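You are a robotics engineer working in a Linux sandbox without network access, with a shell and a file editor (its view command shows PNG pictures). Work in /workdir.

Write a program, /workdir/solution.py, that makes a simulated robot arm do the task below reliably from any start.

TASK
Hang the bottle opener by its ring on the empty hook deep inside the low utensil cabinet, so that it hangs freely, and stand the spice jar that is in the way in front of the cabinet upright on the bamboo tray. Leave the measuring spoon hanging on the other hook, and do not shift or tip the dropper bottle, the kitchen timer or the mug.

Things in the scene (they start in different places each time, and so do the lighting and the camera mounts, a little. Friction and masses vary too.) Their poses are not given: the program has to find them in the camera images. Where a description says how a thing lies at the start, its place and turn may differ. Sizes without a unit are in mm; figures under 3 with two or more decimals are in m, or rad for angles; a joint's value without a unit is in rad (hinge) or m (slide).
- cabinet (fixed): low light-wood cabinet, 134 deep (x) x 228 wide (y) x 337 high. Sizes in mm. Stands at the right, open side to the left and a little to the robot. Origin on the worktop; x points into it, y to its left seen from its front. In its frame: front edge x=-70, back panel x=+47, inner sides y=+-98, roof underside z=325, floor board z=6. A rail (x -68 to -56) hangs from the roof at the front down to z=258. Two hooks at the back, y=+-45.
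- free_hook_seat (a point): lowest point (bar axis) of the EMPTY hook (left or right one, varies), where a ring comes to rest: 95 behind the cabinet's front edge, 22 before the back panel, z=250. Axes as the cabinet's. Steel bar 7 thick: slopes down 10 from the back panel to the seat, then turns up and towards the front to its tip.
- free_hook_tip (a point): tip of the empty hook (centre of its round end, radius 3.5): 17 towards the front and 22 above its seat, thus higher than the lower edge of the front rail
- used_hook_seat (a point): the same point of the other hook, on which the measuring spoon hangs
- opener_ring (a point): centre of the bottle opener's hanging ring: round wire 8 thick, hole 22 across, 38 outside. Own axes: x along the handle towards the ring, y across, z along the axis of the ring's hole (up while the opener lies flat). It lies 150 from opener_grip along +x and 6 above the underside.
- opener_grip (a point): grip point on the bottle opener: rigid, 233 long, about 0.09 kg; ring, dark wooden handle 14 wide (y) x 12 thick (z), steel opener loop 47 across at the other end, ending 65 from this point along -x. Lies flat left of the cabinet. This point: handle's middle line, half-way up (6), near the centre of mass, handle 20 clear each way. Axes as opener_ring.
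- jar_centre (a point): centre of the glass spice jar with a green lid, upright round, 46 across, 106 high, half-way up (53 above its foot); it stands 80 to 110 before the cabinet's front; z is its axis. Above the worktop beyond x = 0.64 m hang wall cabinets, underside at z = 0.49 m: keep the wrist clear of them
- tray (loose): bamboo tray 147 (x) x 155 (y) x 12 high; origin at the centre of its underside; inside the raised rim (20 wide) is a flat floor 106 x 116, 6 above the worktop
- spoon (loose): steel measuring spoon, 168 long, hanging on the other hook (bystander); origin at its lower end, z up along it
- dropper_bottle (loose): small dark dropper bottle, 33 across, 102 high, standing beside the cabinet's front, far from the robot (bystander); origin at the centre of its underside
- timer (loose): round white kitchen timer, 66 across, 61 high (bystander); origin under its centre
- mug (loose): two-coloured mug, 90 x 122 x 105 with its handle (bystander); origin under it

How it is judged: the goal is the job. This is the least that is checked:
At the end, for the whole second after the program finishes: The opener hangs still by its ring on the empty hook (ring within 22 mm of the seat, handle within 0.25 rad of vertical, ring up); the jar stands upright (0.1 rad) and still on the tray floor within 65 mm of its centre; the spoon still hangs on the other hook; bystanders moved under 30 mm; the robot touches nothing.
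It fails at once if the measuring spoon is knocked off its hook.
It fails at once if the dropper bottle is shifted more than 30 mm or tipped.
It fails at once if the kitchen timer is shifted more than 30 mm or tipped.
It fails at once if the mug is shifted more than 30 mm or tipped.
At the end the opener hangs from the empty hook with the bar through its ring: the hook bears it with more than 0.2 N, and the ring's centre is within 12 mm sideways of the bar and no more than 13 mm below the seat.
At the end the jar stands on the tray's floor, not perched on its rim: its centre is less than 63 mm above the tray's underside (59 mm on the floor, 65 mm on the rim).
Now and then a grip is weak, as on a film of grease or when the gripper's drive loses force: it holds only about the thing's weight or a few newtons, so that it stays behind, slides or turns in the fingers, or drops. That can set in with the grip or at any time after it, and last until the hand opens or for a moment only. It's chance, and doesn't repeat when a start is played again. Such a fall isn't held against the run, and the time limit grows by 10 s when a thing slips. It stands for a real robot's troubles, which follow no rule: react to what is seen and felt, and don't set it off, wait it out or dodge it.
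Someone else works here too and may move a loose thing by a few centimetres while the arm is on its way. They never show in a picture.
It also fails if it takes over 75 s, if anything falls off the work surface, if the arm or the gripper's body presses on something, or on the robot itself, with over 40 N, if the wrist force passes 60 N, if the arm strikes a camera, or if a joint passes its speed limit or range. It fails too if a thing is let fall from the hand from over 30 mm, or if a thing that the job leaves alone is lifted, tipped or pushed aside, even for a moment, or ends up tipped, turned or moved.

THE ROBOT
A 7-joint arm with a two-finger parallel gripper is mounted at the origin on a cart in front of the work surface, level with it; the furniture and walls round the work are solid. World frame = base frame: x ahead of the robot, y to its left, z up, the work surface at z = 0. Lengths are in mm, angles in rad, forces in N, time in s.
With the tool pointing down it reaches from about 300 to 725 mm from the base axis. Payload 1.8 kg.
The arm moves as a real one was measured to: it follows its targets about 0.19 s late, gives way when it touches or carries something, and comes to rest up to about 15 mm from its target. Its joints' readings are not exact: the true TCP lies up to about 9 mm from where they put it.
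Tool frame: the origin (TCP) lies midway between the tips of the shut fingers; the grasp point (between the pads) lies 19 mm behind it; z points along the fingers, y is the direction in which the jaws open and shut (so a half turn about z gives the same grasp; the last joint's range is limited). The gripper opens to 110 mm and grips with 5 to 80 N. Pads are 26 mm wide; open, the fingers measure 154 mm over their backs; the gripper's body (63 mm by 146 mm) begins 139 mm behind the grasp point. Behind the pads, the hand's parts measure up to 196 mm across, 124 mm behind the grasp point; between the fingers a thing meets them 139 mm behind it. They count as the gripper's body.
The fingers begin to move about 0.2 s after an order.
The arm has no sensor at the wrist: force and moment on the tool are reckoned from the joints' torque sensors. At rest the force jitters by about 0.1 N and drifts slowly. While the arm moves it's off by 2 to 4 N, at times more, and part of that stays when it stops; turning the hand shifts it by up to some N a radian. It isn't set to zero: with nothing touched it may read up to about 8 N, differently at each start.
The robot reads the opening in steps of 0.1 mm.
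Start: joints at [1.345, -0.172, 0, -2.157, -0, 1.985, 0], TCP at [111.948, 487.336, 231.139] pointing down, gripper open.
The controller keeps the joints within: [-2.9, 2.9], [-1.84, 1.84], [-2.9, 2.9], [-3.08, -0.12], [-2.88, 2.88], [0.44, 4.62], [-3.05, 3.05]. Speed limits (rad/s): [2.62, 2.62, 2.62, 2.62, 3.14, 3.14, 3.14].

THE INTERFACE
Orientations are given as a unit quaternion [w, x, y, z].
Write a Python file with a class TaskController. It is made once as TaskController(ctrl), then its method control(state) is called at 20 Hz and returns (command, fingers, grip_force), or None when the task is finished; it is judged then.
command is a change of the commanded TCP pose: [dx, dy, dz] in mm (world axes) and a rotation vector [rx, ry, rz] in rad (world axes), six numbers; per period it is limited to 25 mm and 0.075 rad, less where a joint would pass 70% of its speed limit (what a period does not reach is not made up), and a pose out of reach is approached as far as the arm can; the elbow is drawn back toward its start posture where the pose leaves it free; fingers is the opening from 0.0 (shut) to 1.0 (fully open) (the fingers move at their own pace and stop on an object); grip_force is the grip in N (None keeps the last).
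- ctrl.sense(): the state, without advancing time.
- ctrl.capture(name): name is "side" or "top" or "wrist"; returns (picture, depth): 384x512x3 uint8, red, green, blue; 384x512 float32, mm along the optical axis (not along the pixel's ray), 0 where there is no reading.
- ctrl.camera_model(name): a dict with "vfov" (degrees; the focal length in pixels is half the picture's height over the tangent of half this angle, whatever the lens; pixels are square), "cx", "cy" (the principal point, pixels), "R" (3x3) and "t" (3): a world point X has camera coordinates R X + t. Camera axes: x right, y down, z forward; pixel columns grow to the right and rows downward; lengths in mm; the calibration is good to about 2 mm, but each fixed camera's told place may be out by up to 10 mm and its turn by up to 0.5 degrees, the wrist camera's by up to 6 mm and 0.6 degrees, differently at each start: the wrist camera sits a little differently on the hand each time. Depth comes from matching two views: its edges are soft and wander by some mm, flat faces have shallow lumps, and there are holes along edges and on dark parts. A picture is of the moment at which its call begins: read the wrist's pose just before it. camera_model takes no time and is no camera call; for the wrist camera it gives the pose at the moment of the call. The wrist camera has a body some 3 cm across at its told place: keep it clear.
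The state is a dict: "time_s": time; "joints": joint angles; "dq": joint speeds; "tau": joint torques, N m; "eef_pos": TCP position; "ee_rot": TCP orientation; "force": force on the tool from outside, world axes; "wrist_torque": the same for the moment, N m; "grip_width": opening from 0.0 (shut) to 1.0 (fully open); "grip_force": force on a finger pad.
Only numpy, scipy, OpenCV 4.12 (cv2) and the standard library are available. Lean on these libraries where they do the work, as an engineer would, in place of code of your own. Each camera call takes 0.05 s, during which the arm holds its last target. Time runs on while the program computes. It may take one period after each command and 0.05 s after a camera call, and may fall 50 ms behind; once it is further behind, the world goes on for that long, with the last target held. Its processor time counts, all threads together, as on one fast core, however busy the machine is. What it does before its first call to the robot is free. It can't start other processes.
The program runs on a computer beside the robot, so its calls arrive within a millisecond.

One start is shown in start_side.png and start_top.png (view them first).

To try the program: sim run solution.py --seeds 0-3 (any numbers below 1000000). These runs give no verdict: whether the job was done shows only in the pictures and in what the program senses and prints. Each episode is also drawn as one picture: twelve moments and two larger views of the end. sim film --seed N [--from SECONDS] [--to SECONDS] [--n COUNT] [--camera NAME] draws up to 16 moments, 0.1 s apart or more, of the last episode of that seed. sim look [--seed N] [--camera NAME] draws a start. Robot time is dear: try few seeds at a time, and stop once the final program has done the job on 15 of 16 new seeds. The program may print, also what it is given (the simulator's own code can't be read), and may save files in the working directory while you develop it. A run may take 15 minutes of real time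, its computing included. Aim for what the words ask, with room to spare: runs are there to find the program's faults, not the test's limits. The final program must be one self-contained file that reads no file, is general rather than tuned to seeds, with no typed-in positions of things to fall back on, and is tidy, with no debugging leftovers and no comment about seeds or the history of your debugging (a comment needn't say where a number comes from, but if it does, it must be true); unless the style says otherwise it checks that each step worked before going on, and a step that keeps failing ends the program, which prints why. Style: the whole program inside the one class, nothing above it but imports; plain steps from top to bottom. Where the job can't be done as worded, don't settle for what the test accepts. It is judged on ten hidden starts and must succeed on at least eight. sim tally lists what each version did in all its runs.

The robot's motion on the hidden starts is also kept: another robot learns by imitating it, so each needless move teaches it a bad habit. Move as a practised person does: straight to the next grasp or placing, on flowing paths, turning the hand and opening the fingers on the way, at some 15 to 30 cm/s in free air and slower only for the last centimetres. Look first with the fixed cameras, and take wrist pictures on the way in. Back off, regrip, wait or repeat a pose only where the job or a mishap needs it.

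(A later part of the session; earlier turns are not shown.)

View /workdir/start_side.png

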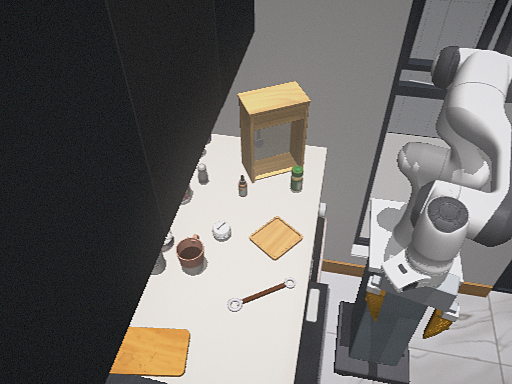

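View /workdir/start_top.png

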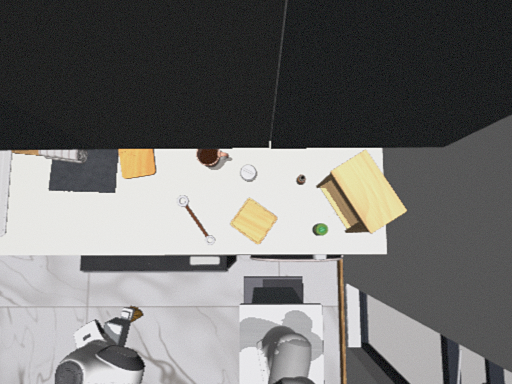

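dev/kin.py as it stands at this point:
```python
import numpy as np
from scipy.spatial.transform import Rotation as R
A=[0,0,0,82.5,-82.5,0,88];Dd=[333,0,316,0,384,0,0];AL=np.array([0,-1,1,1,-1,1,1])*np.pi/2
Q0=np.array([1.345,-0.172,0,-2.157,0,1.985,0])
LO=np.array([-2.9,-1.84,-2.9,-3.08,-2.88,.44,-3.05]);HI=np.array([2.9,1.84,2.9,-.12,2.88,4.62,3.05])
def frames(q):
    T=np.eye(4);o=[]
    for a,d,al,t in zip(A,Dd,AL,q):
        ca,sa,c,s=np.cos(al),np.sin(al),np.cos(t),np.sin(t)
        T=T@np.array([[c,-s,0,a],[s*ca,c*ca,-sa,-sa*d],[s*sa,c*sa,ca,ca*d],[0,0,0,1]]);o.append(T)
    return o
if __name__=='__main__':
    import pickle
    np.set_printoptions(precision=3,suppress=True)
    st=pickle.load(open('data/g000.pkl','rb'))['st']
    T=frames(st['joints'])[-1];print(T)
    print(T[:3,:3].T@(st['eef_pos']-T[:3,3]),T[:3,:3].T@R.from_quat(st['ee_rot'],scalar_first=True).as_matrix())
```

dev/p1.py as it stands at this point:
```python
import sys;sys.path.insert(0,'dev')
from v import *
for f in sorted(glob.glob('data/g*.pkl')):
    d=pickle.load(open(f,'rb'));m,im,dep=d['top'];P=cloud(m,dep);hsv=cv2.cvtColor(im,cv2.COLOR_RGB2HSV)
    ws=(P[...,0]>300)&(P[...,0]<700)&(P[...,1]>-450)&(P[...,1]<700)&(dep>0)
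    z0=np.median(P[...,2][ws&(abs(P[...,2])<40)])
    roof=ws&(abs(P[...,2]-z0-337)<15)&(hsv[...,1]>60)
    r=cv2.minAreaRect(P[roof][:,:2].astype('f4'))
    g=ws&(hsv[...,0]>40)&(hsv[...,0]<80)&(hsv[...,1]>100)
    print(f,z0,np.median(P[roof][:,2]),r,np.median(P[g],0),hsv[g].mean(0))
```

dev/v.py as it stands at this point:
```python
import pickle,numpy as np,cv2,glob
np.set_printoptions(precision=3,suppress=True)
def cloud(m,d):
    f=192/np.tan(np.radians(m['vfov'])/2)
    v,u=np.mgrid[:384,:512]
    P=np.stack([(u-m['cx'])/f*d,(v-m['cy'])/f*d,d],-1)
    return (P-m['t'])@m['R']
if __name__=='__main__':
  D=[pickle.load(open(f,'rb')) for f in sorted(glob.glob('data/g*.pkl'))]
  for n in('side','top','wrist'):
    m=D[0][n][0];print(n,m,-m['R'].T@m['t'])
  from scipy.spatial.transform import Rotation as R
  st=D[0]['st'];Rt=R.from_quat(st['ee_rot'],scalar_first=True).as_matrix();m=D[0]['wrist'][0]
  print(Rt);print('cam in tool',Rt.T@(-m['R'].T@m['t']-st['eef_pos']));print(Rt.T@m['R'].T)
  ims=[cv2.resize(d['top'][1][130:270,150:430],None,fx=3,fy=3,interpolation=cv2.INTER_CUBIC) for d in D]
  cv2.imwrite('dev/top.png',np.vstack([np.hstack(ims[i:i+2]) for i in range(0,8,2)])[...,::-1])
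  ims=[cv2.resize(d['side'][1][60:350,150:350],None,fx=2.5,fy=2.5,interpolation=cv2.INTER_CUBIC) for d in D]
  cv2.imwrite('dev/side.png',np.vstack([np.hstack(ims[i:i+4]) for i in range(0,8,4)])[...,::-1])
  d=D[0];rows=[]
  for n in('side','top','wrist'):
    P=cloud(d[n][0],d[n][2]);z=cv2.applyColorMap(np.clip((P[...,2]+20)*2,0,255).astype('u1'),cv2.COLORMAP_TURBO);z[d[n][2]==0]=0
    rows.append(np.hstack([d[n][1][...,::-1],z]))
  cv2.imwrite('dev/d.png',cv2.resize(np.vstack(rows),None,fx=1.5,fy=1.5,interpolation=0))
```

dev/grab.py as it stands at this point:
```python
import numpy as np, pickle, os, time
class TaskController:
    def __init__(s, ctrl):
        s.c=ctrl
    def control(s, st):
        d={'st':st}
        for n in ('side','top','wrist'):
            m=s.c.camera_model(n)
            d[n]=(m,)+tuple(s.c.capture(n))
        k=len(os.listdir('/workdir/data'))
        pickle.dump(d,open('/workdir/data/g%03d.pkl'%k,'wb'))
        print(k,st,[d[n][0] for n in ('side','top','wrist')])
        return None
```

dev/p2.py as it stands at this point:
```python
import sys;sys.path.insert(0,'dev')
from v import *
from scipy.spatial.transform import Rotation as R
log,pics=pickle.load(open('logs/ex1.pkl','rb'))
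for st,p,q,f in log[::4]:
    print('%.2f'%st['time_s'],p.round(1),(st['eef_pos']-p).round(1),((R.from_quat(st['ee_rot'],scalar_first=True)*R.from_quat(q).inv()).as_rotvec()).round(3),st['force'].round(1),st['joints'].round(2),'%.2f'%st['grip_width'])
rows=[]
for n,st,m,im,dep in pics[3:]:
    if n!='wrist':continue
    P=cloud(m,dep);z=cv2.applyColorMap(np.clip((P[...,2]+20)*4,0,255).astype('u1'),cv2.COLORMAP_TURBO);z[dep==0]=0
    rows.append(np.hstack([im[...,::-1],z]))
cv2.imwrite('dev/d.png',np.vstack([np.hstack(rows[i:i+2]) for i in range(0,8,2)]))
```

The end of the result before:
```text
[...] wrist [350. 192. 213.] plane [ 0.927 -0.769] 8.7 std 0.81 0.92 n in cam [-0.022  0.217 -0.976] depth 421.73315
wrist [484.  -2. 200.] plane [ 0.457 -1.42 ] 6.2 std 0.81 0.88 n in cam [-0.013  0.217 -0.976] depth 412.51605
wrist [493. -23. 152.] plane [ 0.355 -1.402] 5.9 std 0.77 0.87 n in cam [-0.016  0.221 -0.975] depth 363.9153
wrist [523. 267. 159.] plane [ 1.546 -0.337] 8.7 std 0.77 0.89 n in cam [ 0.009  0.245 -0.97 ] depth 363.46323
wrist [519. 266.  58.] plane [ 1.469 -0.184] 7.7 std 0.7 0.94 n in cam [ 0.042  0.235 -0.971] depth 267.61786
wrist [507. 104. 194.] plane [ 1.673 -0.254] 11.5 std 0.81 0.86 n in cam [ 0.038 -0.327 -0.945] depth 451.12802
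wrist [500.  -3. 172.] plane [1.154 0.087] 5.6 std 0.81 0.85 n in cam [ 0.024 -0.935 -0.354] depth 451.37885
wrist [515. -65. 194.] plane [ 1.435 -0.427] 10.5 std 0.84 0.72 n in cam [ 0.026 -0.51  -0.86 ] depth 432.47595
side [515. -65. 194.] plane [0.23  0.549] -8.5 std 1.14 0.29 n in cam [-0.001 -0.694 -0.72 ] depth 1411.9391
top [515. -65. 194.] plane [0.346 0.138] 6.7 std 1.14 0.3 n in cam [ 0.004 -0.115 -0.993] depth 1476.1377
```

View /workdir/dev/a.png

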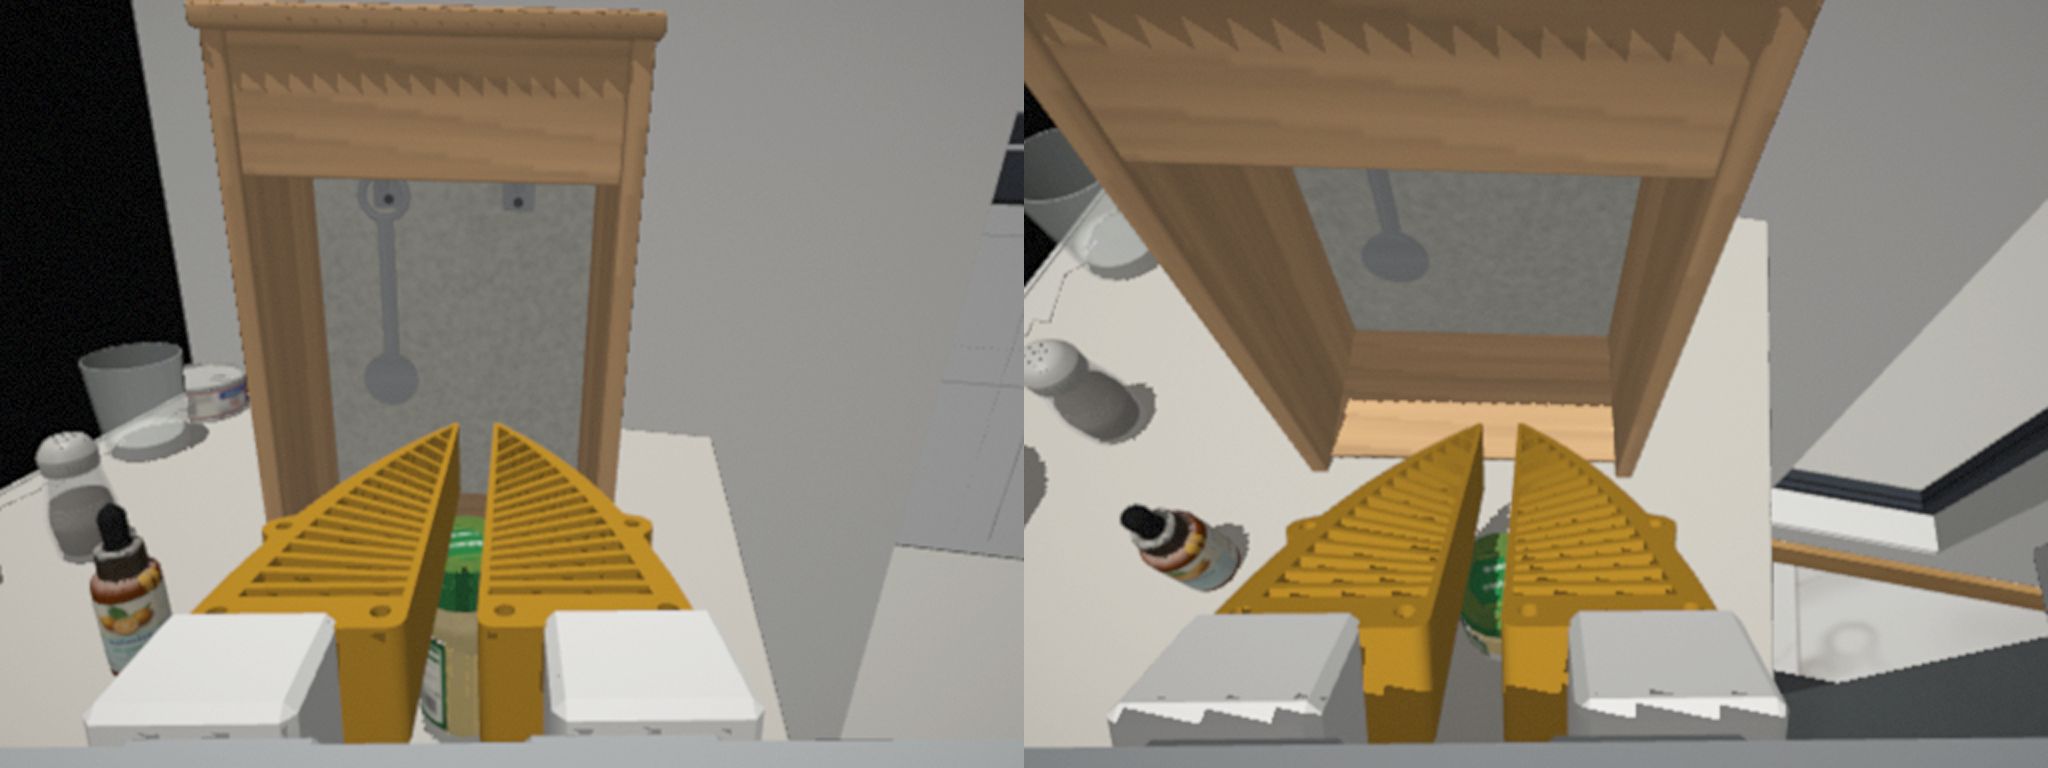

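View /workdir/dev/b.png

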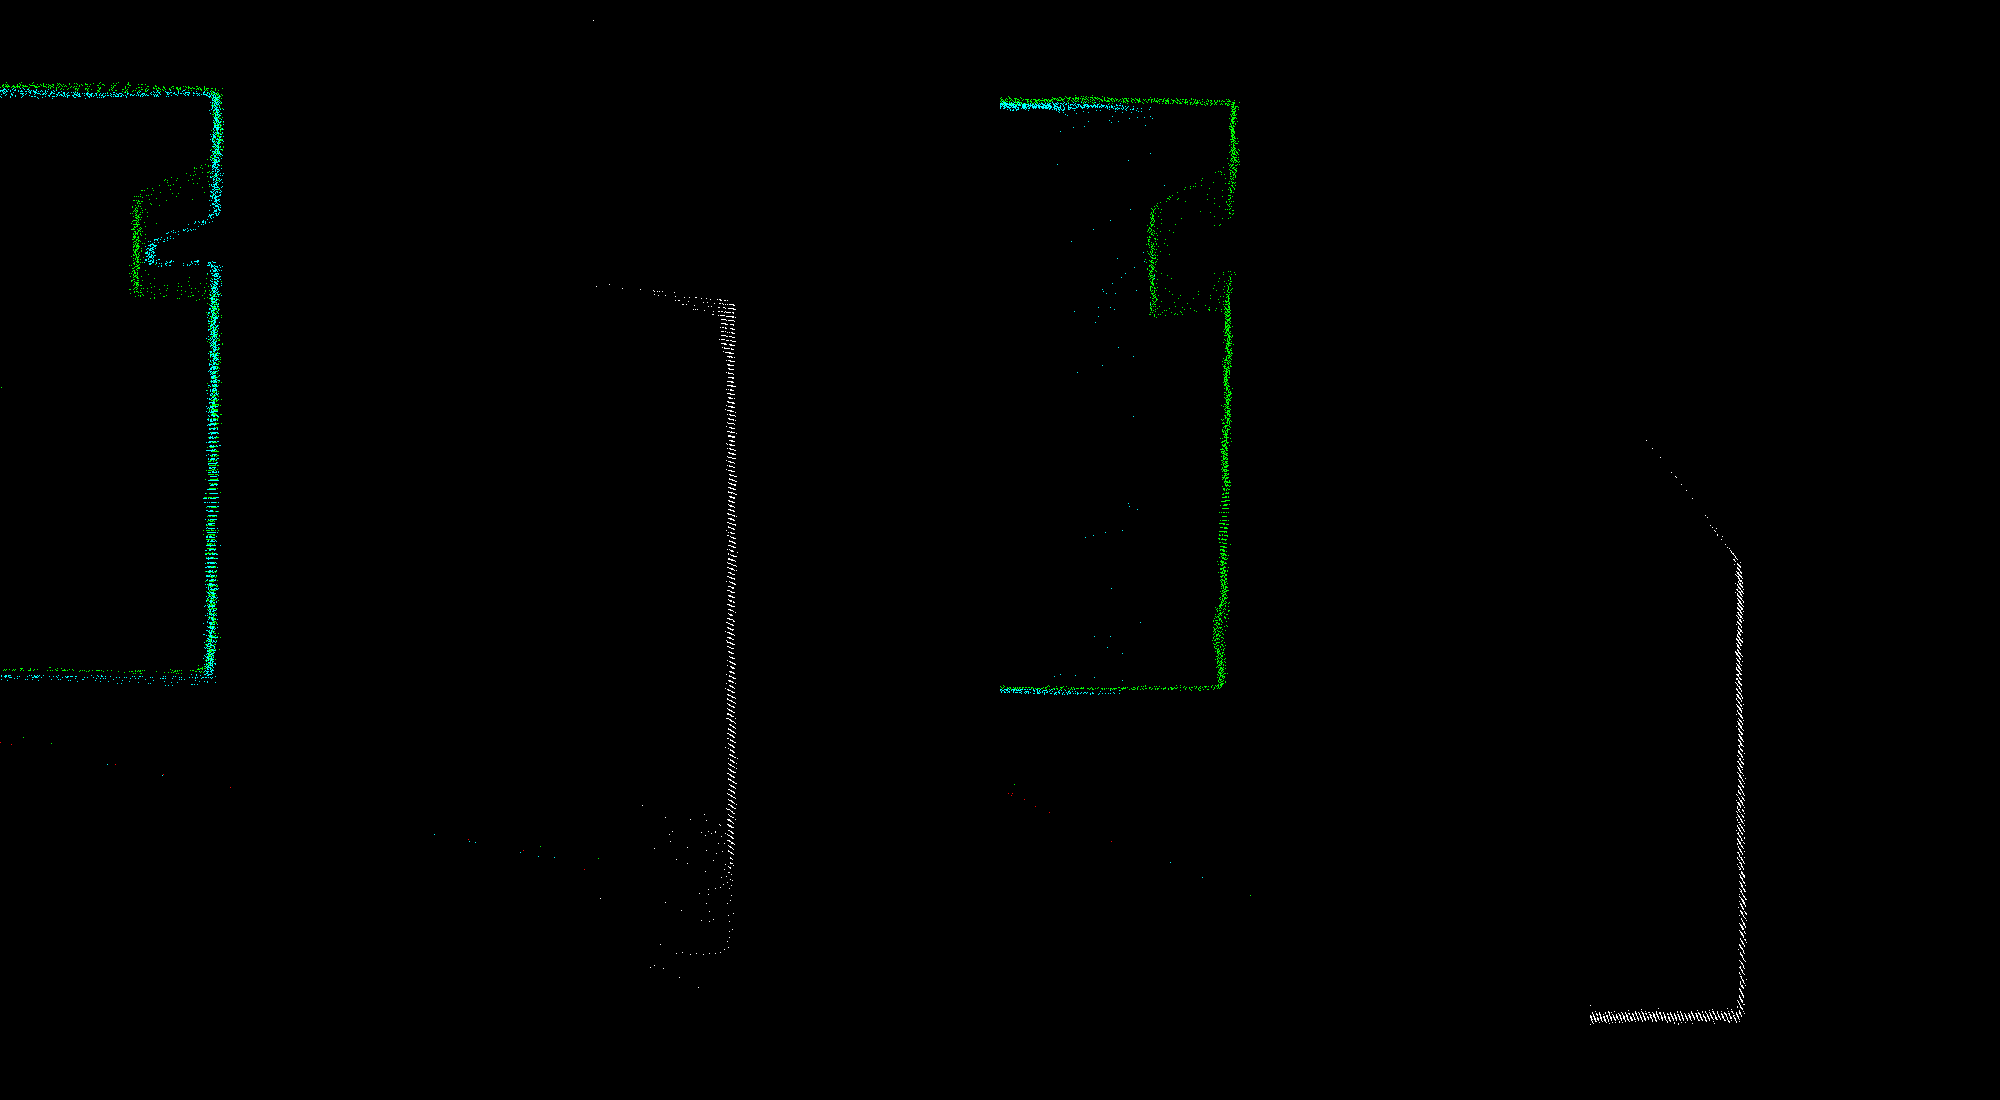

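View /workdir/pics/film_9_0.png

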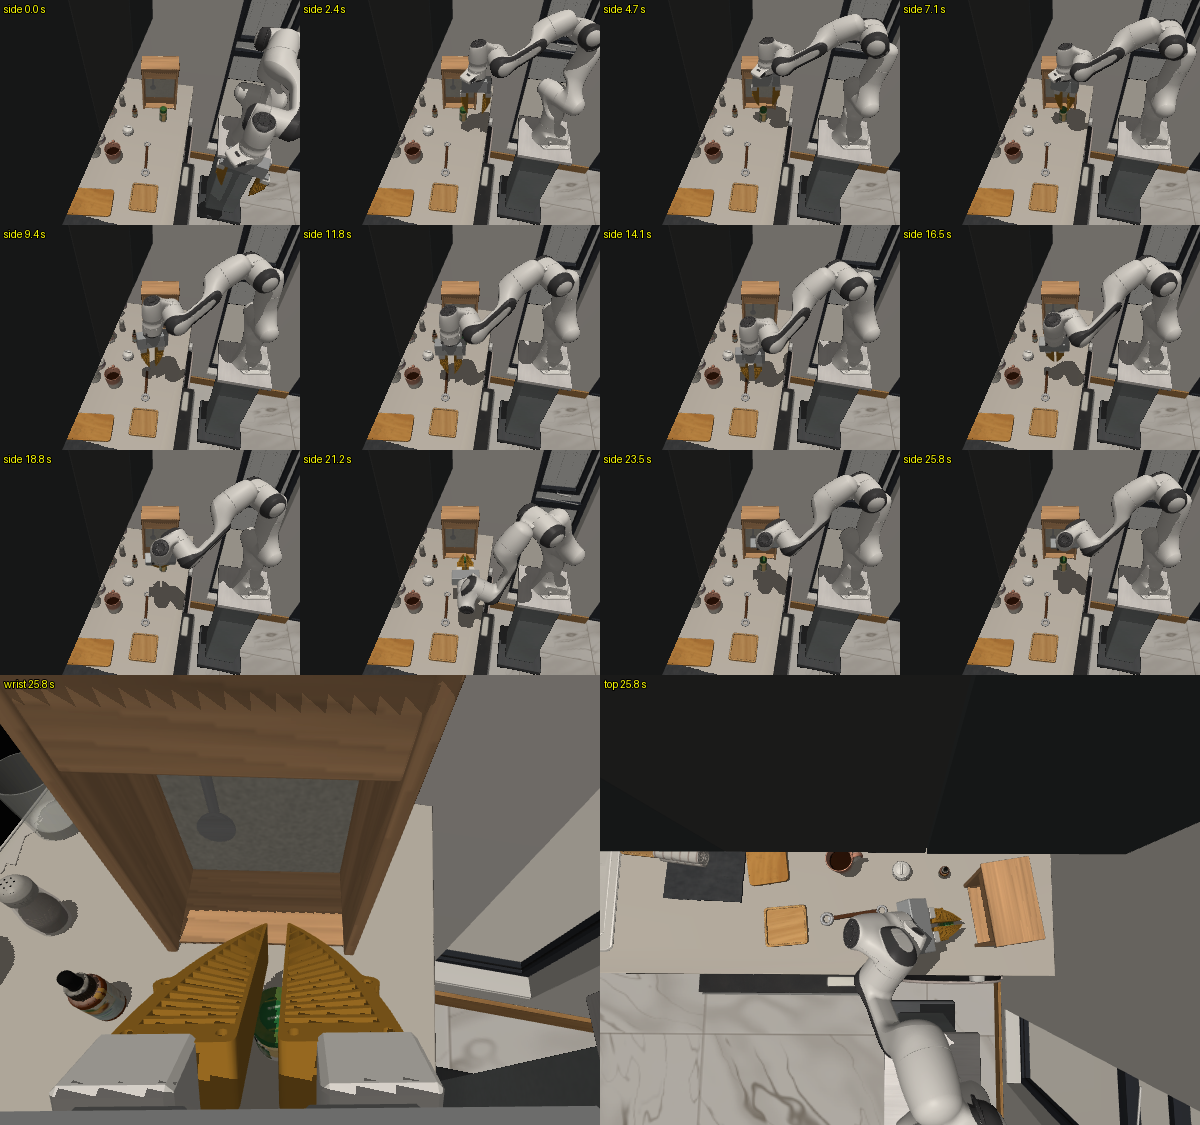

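```bash
cd /workdir; sed -i "s/k=len(os.listdir('\/workdir\/data'))/k=int(time.time()*1000)%10**9/; s/print(k,st.*/print(k)/" dev/grab.py; sim run dev/grab.py --seeds 8-31 | grep -A2 -E "^seed" | grep -v -E "peaks|printed|--" | head -3; ls data | wc -l
cat > dev/p4.py <<'E'
import sys;sys.path.insert(0,'dev')
from v import *
D=[pickle.load(open(f,'rb')) for f in sorted(glob.glob('data/g*.pkl'))]
def ortho(m,im,z):
    f=192/np.tan(np.radians(m['vfov'])/2);K=np.array([[f,0,m['cx']],[0,f,m['cy']],[0,0,1]])
    G=np.array([[0,-2.5,750],[-2.5,0,780],[0,0,z],[0,0,1]])
    return cv2.warpPerspective(im,K@np.c_[m['R'],m['t']]@G,(490,190),flags=cv2.WARP_INVERSE_MAP|cv2.INTER_LINEAR)
ims=[ortho(d['top'][0],d['top'][1],0) for d in D]
cv2.imwrite('dev/top.png',np.vstack([np.hstack(ims[i:i+4]) for i in range(0,32,4)])[...,::-1])
ims=[cv2.resize(d['wrist'][1][195:265,c:c+50],None,fx=5,fy=5,interpolation=0) for d in D[:16] for c in(135,295)]
cv2.imwrite('dev/a.png',np.vstack([np.hstack(ims[i:i+8]) for i in range(0,32,8)])[...,::-1])
E
python3 dev/p4.py
```

View /workdir/dev/top.png

View /workdir/dev/a.png

```text
seed 8: ran (1.45 s)
seed 9: ran (1.45 s)
seed 10: ran (1.45 s)
32
```

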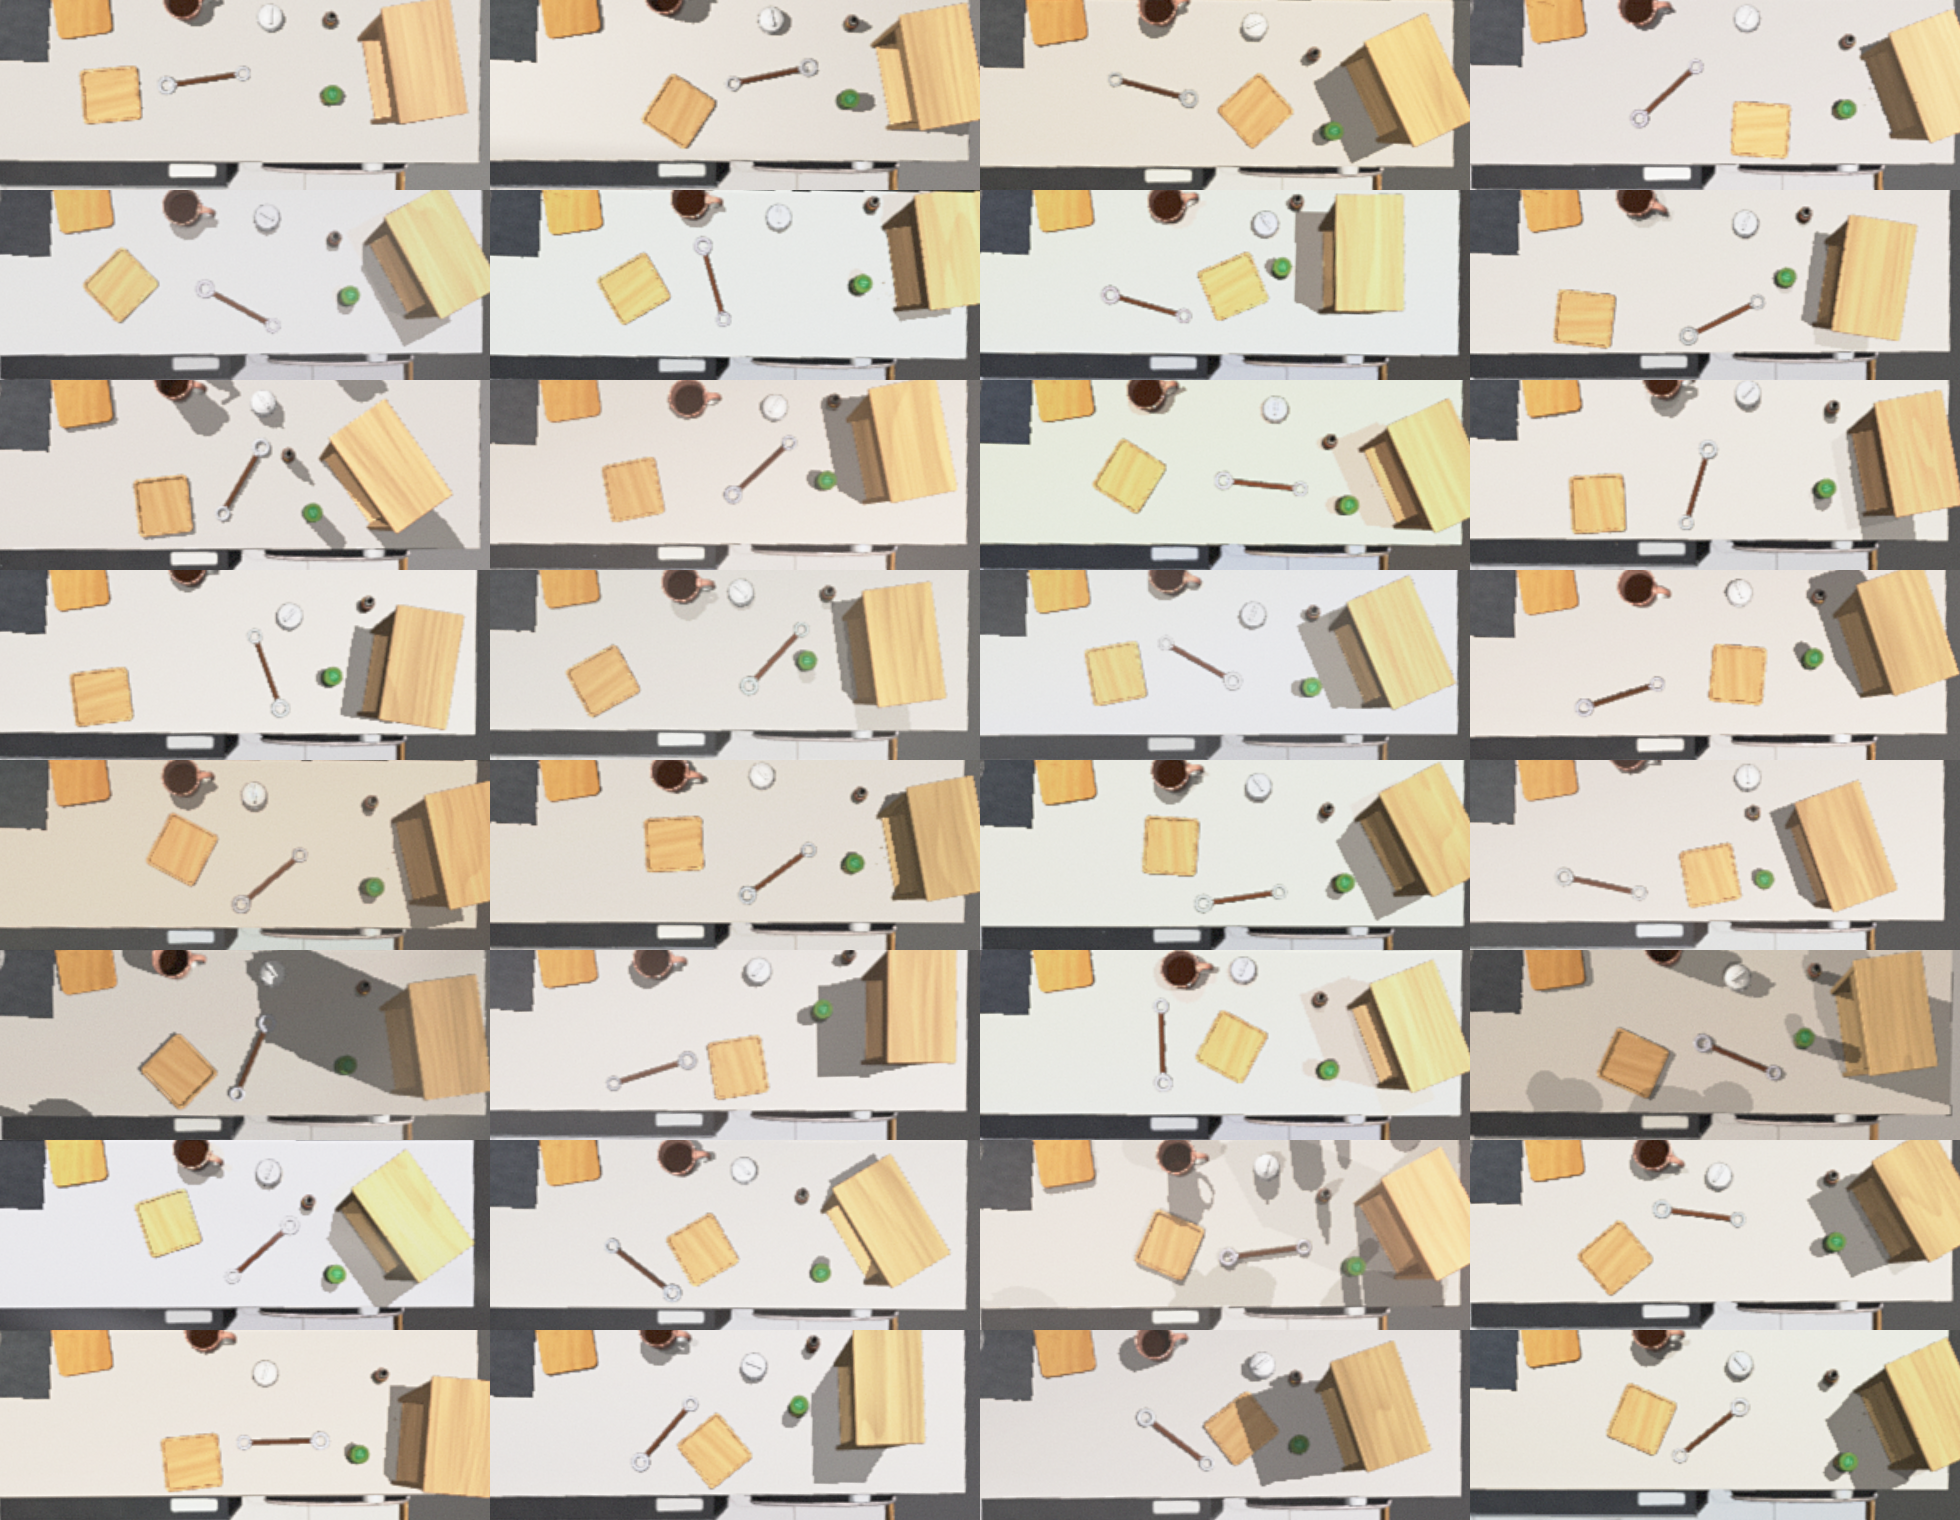

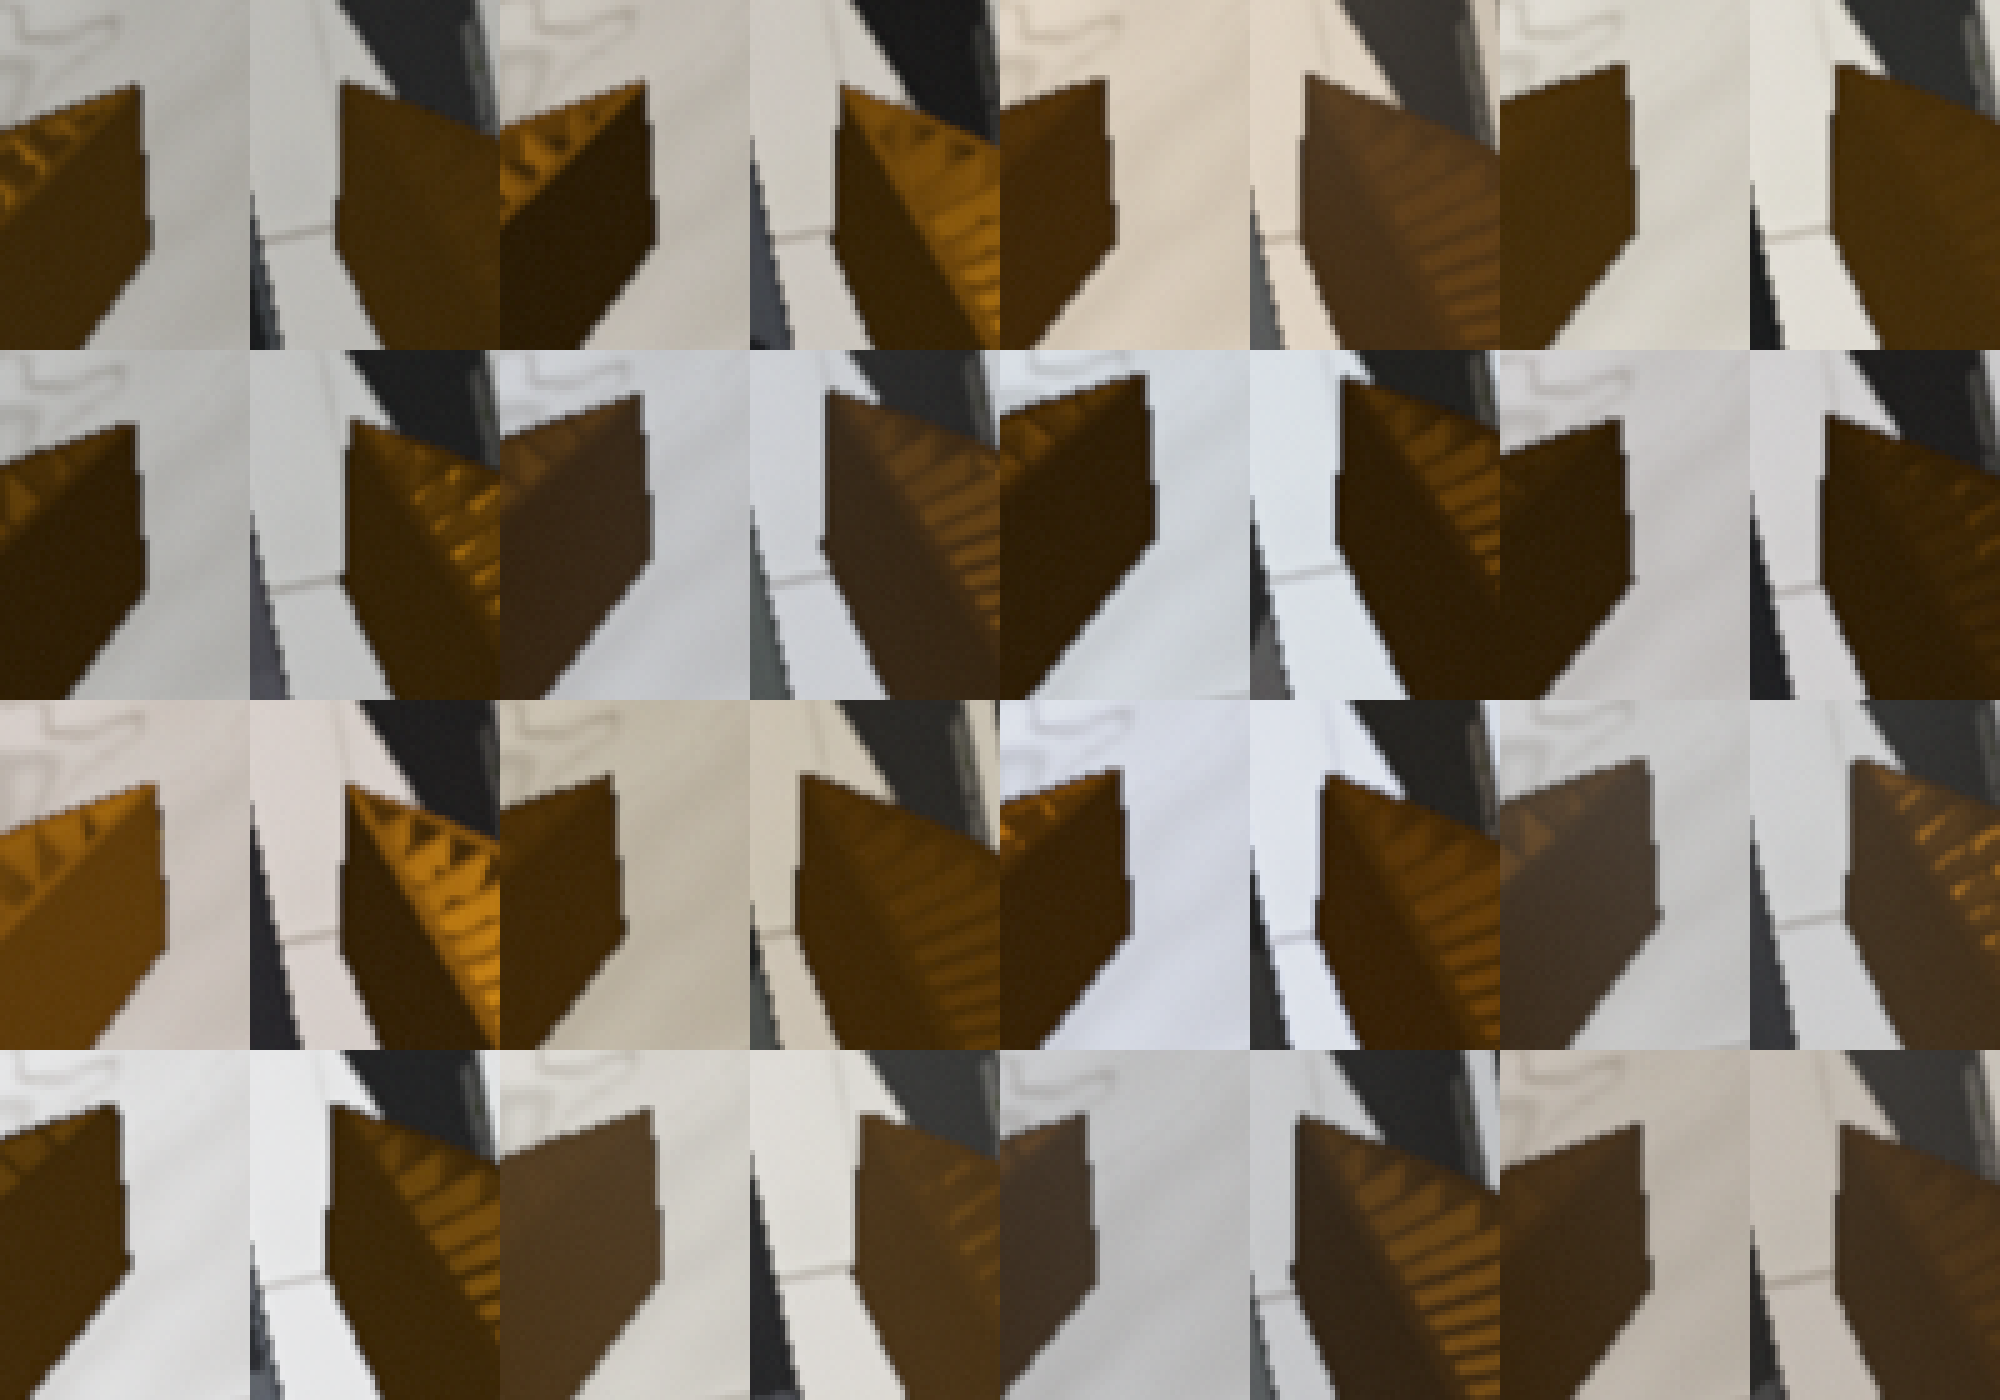

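```bash
cd /workdir; cat > dev/p5.py <<'E'
import sys;sys.path.insert(0,'dev')
from v import *
from scipy.spatial.transform import Rotation as R
D=[pickle.load(open(f,'rb')) for f in sorted(glob.glob('data/g*.pkl'))]
out=[]
for i,d in enumerate(D):
    m,im,dep=d['wrist'];st=d['st'];Rt=R.from_quat(st['ee_rot'],scalar_first=True).as_matrix()
    P=(cloud(m,dep)-st['eef_pos'])@Rt
    k=(dep>0)&(dep<260)
    Q=P[k]
    if i==0:
        print('min depth',dep[dep>0].min())
        a=np.zeros((900,1600,3),'u1');q=Q[(abs(Q[:,1])<130)&(Q[:,2]>-180)&(Q[:,2]<30)&(abs(Q[:,0])<60)]
        a[(130-q[:,2]*4).astype(int),(540+q[:,1]*4).astype(int)]=255;a[(130-q[:,2]*4).astype(int),(1330+q[:,0]*4).astype(int)]=255;cv2.imwrite('dev/a.png',a)
    y=[np.median(Q[(abs(Q[:,1]-s*55)<8)&(Q[:,2]>-50)&(Q[:,2]<-8)&(abs(Q[:,0])<7),1]) for s in(-1,1)]
    x=np.median(Q[(abs(abs(Q[:,1])-67)<6)&(Q[:,2]>-70)&(Q[:,2]<-40)&(Q[:,0]>3),0])
    zb=np.median(Q[(abs(abs(Q[:,1])-61)<4)&(Q[:,2]>-125)&(Q[:,2]<-95)&(abs(Q[:,0])<6),2])
    # silhouette tips
    g=cv2.resize(im[190:270,120:360,2],None,fx=4,fy=4,interpolation=cv2.INTER_LINEAR)
    near=cv2.resize(cv2.dilate(k[190:270,120:360].astype('u1'),np.ones((9,9),'u1')),None,fx=4,fy=4,interpolation=0)>0
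    v,u=np.nonzero((g<(np.percentile(g,80)+np.percentile(g,5))/2)&near)
    u=(u+.5)/4-.5+120;v=(v+.5)/4-.5+190;tips=[]
    for s in(-1,1):
        kk=(u-238)*s>0;j=np.argmin(v[kk]+s*u[kk]*1.5);tips.append([u[kk][j],v[kk][j]])
    f=192/np.tan(np.radians(m['vfov'])/2);rays=np.c_[(np.array(tips)-[m['cx'],m['cy']])/f,[1,1]]@m['R']@Rt
    rays/=rays[:,2:];o=(-m['R'].T@m['t']-st['eef_pos'])@Rt
    tip=o+rays.mean(0)*110/np.linalg.norm(rays[0]-rays[1])
    out.append([y[1]-y[0],np.mean(y),x,zb,*tip])
out=np.array(out);print(out.round(1));print(out.mean(0),out.std(0));print((out[:,[2,1,3]]-out[:,4:]).std(0))
E
python3 dev/p5.py
```

View /workdir/dev/a.png

```text
min depth 63.9655
[[ 109.8    3.8    9.4 -114.5    9.8    3.    -4.6]
 [ 109.4    3.2    8.8 -123.3    9.4    3.5   -2.7]
 [ 110.1   -1.8   10.2 -123.7   10.7   -1.9   -4. ]
 [ 109.7    2.2   12.6 -112.4   13.4    2.    -6.4]
 [ 110.2    4.    11.9 -112.3   12.5    3.7   -7.8]
 [ 109.8    2.    13.9 -119.3   14.5    2.     1.2]
 [ 109.9    3.5   17.3 -119.3   17.5    3.5   -0.8]
 [ 109.5    1.1   12.4 -124.8   12.4    0.7   -4.8]
 [ 110.1    4.2    7.9 -121.2    8.8    4.6   -1.3]
 [ 110.1   -1.8    9.4 -121.1   10.3   -2.1   -1. ]
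 [ 110.4    0.3   10.9 -124.6   11.8    0.8   -5.3]
 [ 109.8    5.2   13.1 -114.5   13.6    4.6   -5.2]
 [ 110.4    1.4   14.2 -119.1   14.7    1.    -6.9]
 [ 109.9    5.4   12.9 -113.1   13.8    5.6   -6.3]
 [ 110.5   -3.4   13.1 -112.5   13.8   -3.3   -7.8]
 [ 111.     3.3    9.7 -123.6   11.     3.1   -3.6]
 [ 109.9    1.5   16.     nan   17.     1.7   -7. ]
 [ 110.3    3.2    8.8 -113.4   10.5    3.2   -8.6]
 [ 110.6    1.3    9.1    nan    9.8    1.6   -5.7]
 [ 109.5   -1.    11.5 -124.2   12.9   -1.2   -3.8]
 [ 109.5    2.2   12.7 -113.8   13.2    1.9   -6.1]
 [ 110.1    2.8   14.7 -122.5   14.8    2.9   -4.2]
 [ 109.8    3.1   10.9 -121.9   11.4    3.1   -0.7]
 [ 110.3    2.9   10.6 -112.6   11.2    3.1   -8.1]
 [ 109.9   -2.4   17.6 -116.6   18.6   -2.6   -2.2]
 [ 110.8    0.8    7.7 -124.7    8.4    0.2   -4.1]
 [ 109.6   -1.9   10.2 -124.4   10.8   -2.1   -4. ]
 [ 109.8    6.4   13.4 -121.4   14.1    6.5   -1.6]
 [ 110.3    2.5    8.8 -113.6    9.6    2.1   -5.4]
 [ 110.2   -0.2   15.7 -121.8   16.8   -0.1   -0.9]
 [ 110.7    1.9    9.4 -120.8   10.9    1.6   -0.8]
 [ 110.     7.1   15.8 -118.    18.7    8.1   -6.7]]
[110.051   1.959  11.9       nan  12.701   1.892  -4.297] [0.398 2.516 2.714   nan 2.773 2.617 2.559]
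[0.519 0.355   nan]
numpy/_core/fromnumeric.py:3860: RuntimeWarning: Mean of empty slice.
  return _methods._mean(a, axis=axis, dtype=dtype,
numpy/_core/_methods.py:144: RuntimeWarning: invalid value encountered in scalar divide
  ret = ret.dtype.type(ret / rcount)
```

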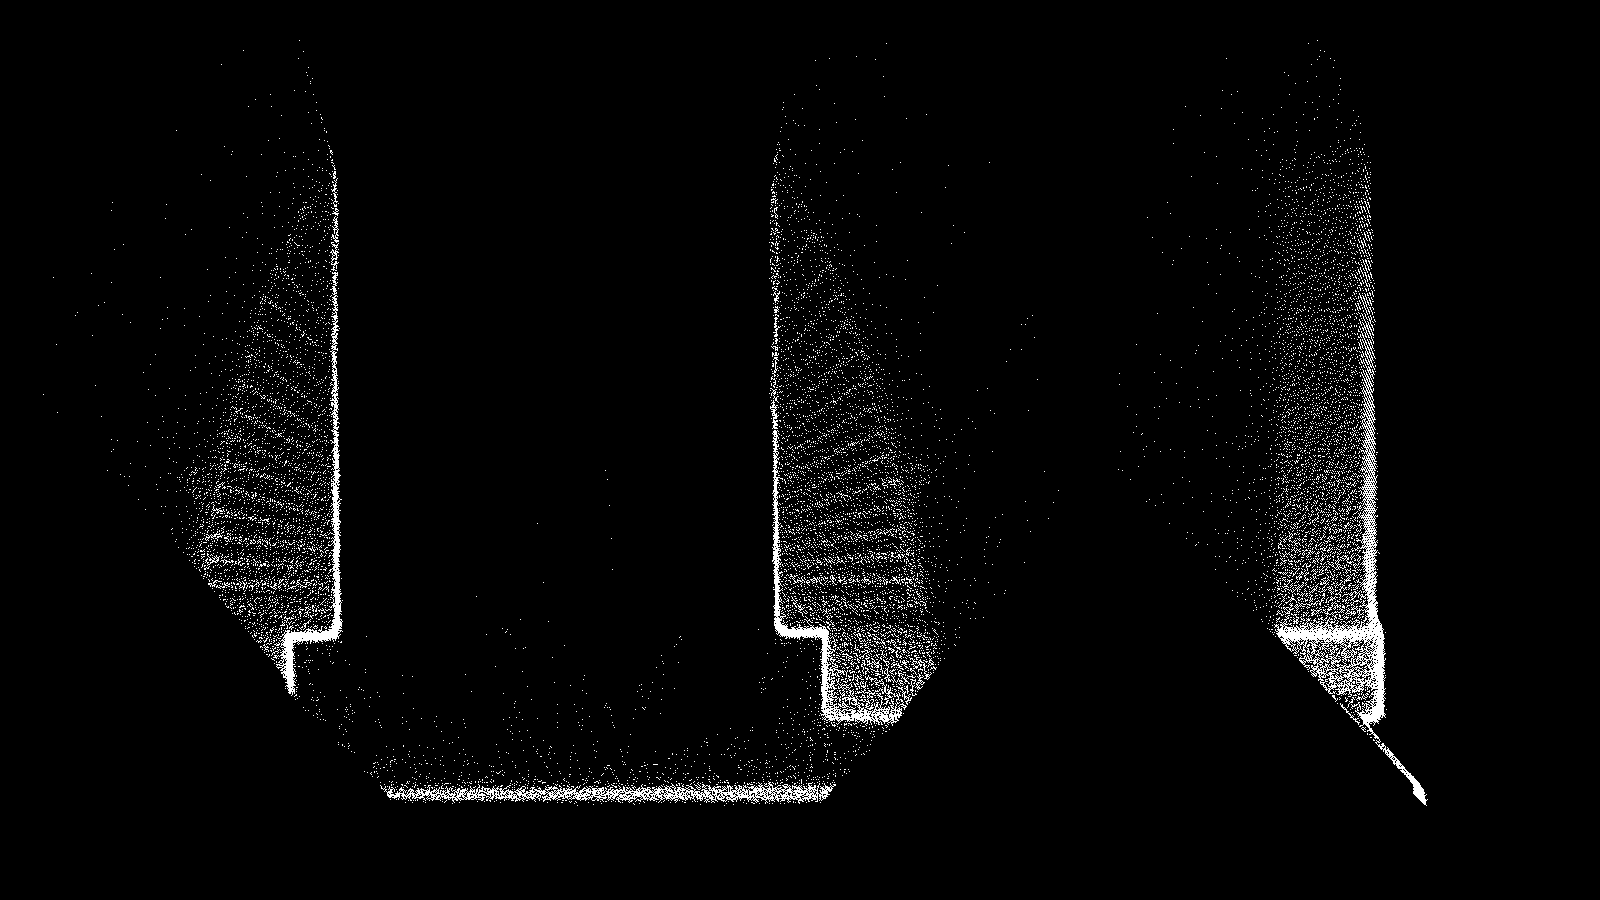

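```bash
cd /workdir; sed -i 's/zb=np.median.*/zb=np.median(Q[(abs(abs(Q[:,1]-np.mean(y))-61)<3)\&(Q[:,2]>-137)\&(Q[:,2]<-108)\&(abs(Q[:,0]-x+12)<6),2])/' dev/p5.py; python3 dev/p5.py | tail -2
cat > dev/p6.py <<'E'
import sys;sys.path.insert(0,'dev')
from v import *
from kin import *
from scipy.optimize import least_squares
log,pics=pickle.load(open('logs/ex1.pkl','rb'))
t=np.array([l[0]['time_s'] for l in log]);Q=np.array([l[0]['joints'] for l in log]);C=np.array([l[1] for l in log]);X=np.array([l[0]['eef_pos'] for l in log])
CR=R.from_quat([l[2] for l in log])
def jac(q):
    F=frames(q);p=F[-1][:3,3]+348.3*F[-1][:3,2]
    return p,F[-1][:3,:3],np.array([np.r_[np.cross(T[:3,2],p-T[:3,3])/1000,T[:3,2]] for T in F]).T
def simq(w):
    q=Q[0].copy();o=[]
    for i in range(len(t)):
        for j in range(2):
            p,M,J=jac(q);e=np.r_[(C[i]-p)/1000,(CR[i]*R.from_matrix(M).inv()).as_rotvec()];Ji=np.linalg.pinv(J)
            q=q+Ji@e
            if j==0:q=q+(np.eye(7)-Ji@J)@(w*(Q0-q))
        o.append(q)
    return np.array(o)
r=least_squares(lambda w:(simq(w)[:-4]-Q[4:]).ravel(),np.full(7,.01),max_nfev=8,diff_step=1e-3);print(r.x,np.std(r.fun))
def lagm(a):
    x=C[0].copy();v=np.zeros(3);o=[];tt=np.arange(0,t[-1]+.01,.01)
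    for s in tt:
        u=C[max(0,np.searchsorted(t,s-a[2]+1e-6)-1)]
        v+=.01*(a[0]**2*(u-x)-2*a[1]*a[0]*v);x=x+.01*v;o.append(x)
    o=np.array(o);return np.array([np.interp(t,tt,o[:,k]) for k in range(3)]).T
for d in(0,.02,.05,.08):
    r=least_squares(lambda a:np.diff(lagm([*a,d])-X,axis=0).ravel(),[10,.9]);print(d,r.x,np.std(r.fun))
E
python3 dev/p6.py
```

```text
[ 110.051    1.959   11.9   -125.067   12.701    1.892   -4.297] [0.398 2.516 2.714 2.483 2.773 2.617 2.559]
[0.519 0.355 0.643]
[-0.001 -0.046  0.033 -0.197  0.057 -0.03  -0.   ] 0.02183673369256426
0 [5.877 0.605] 0.46494359012096487
0.02 [6.328 0.601] 0.4545118607792019
0.05 [7.161 0.594] 0.4420760060946942
0.08 [8.254 0.588] 0.43491481052677766
```

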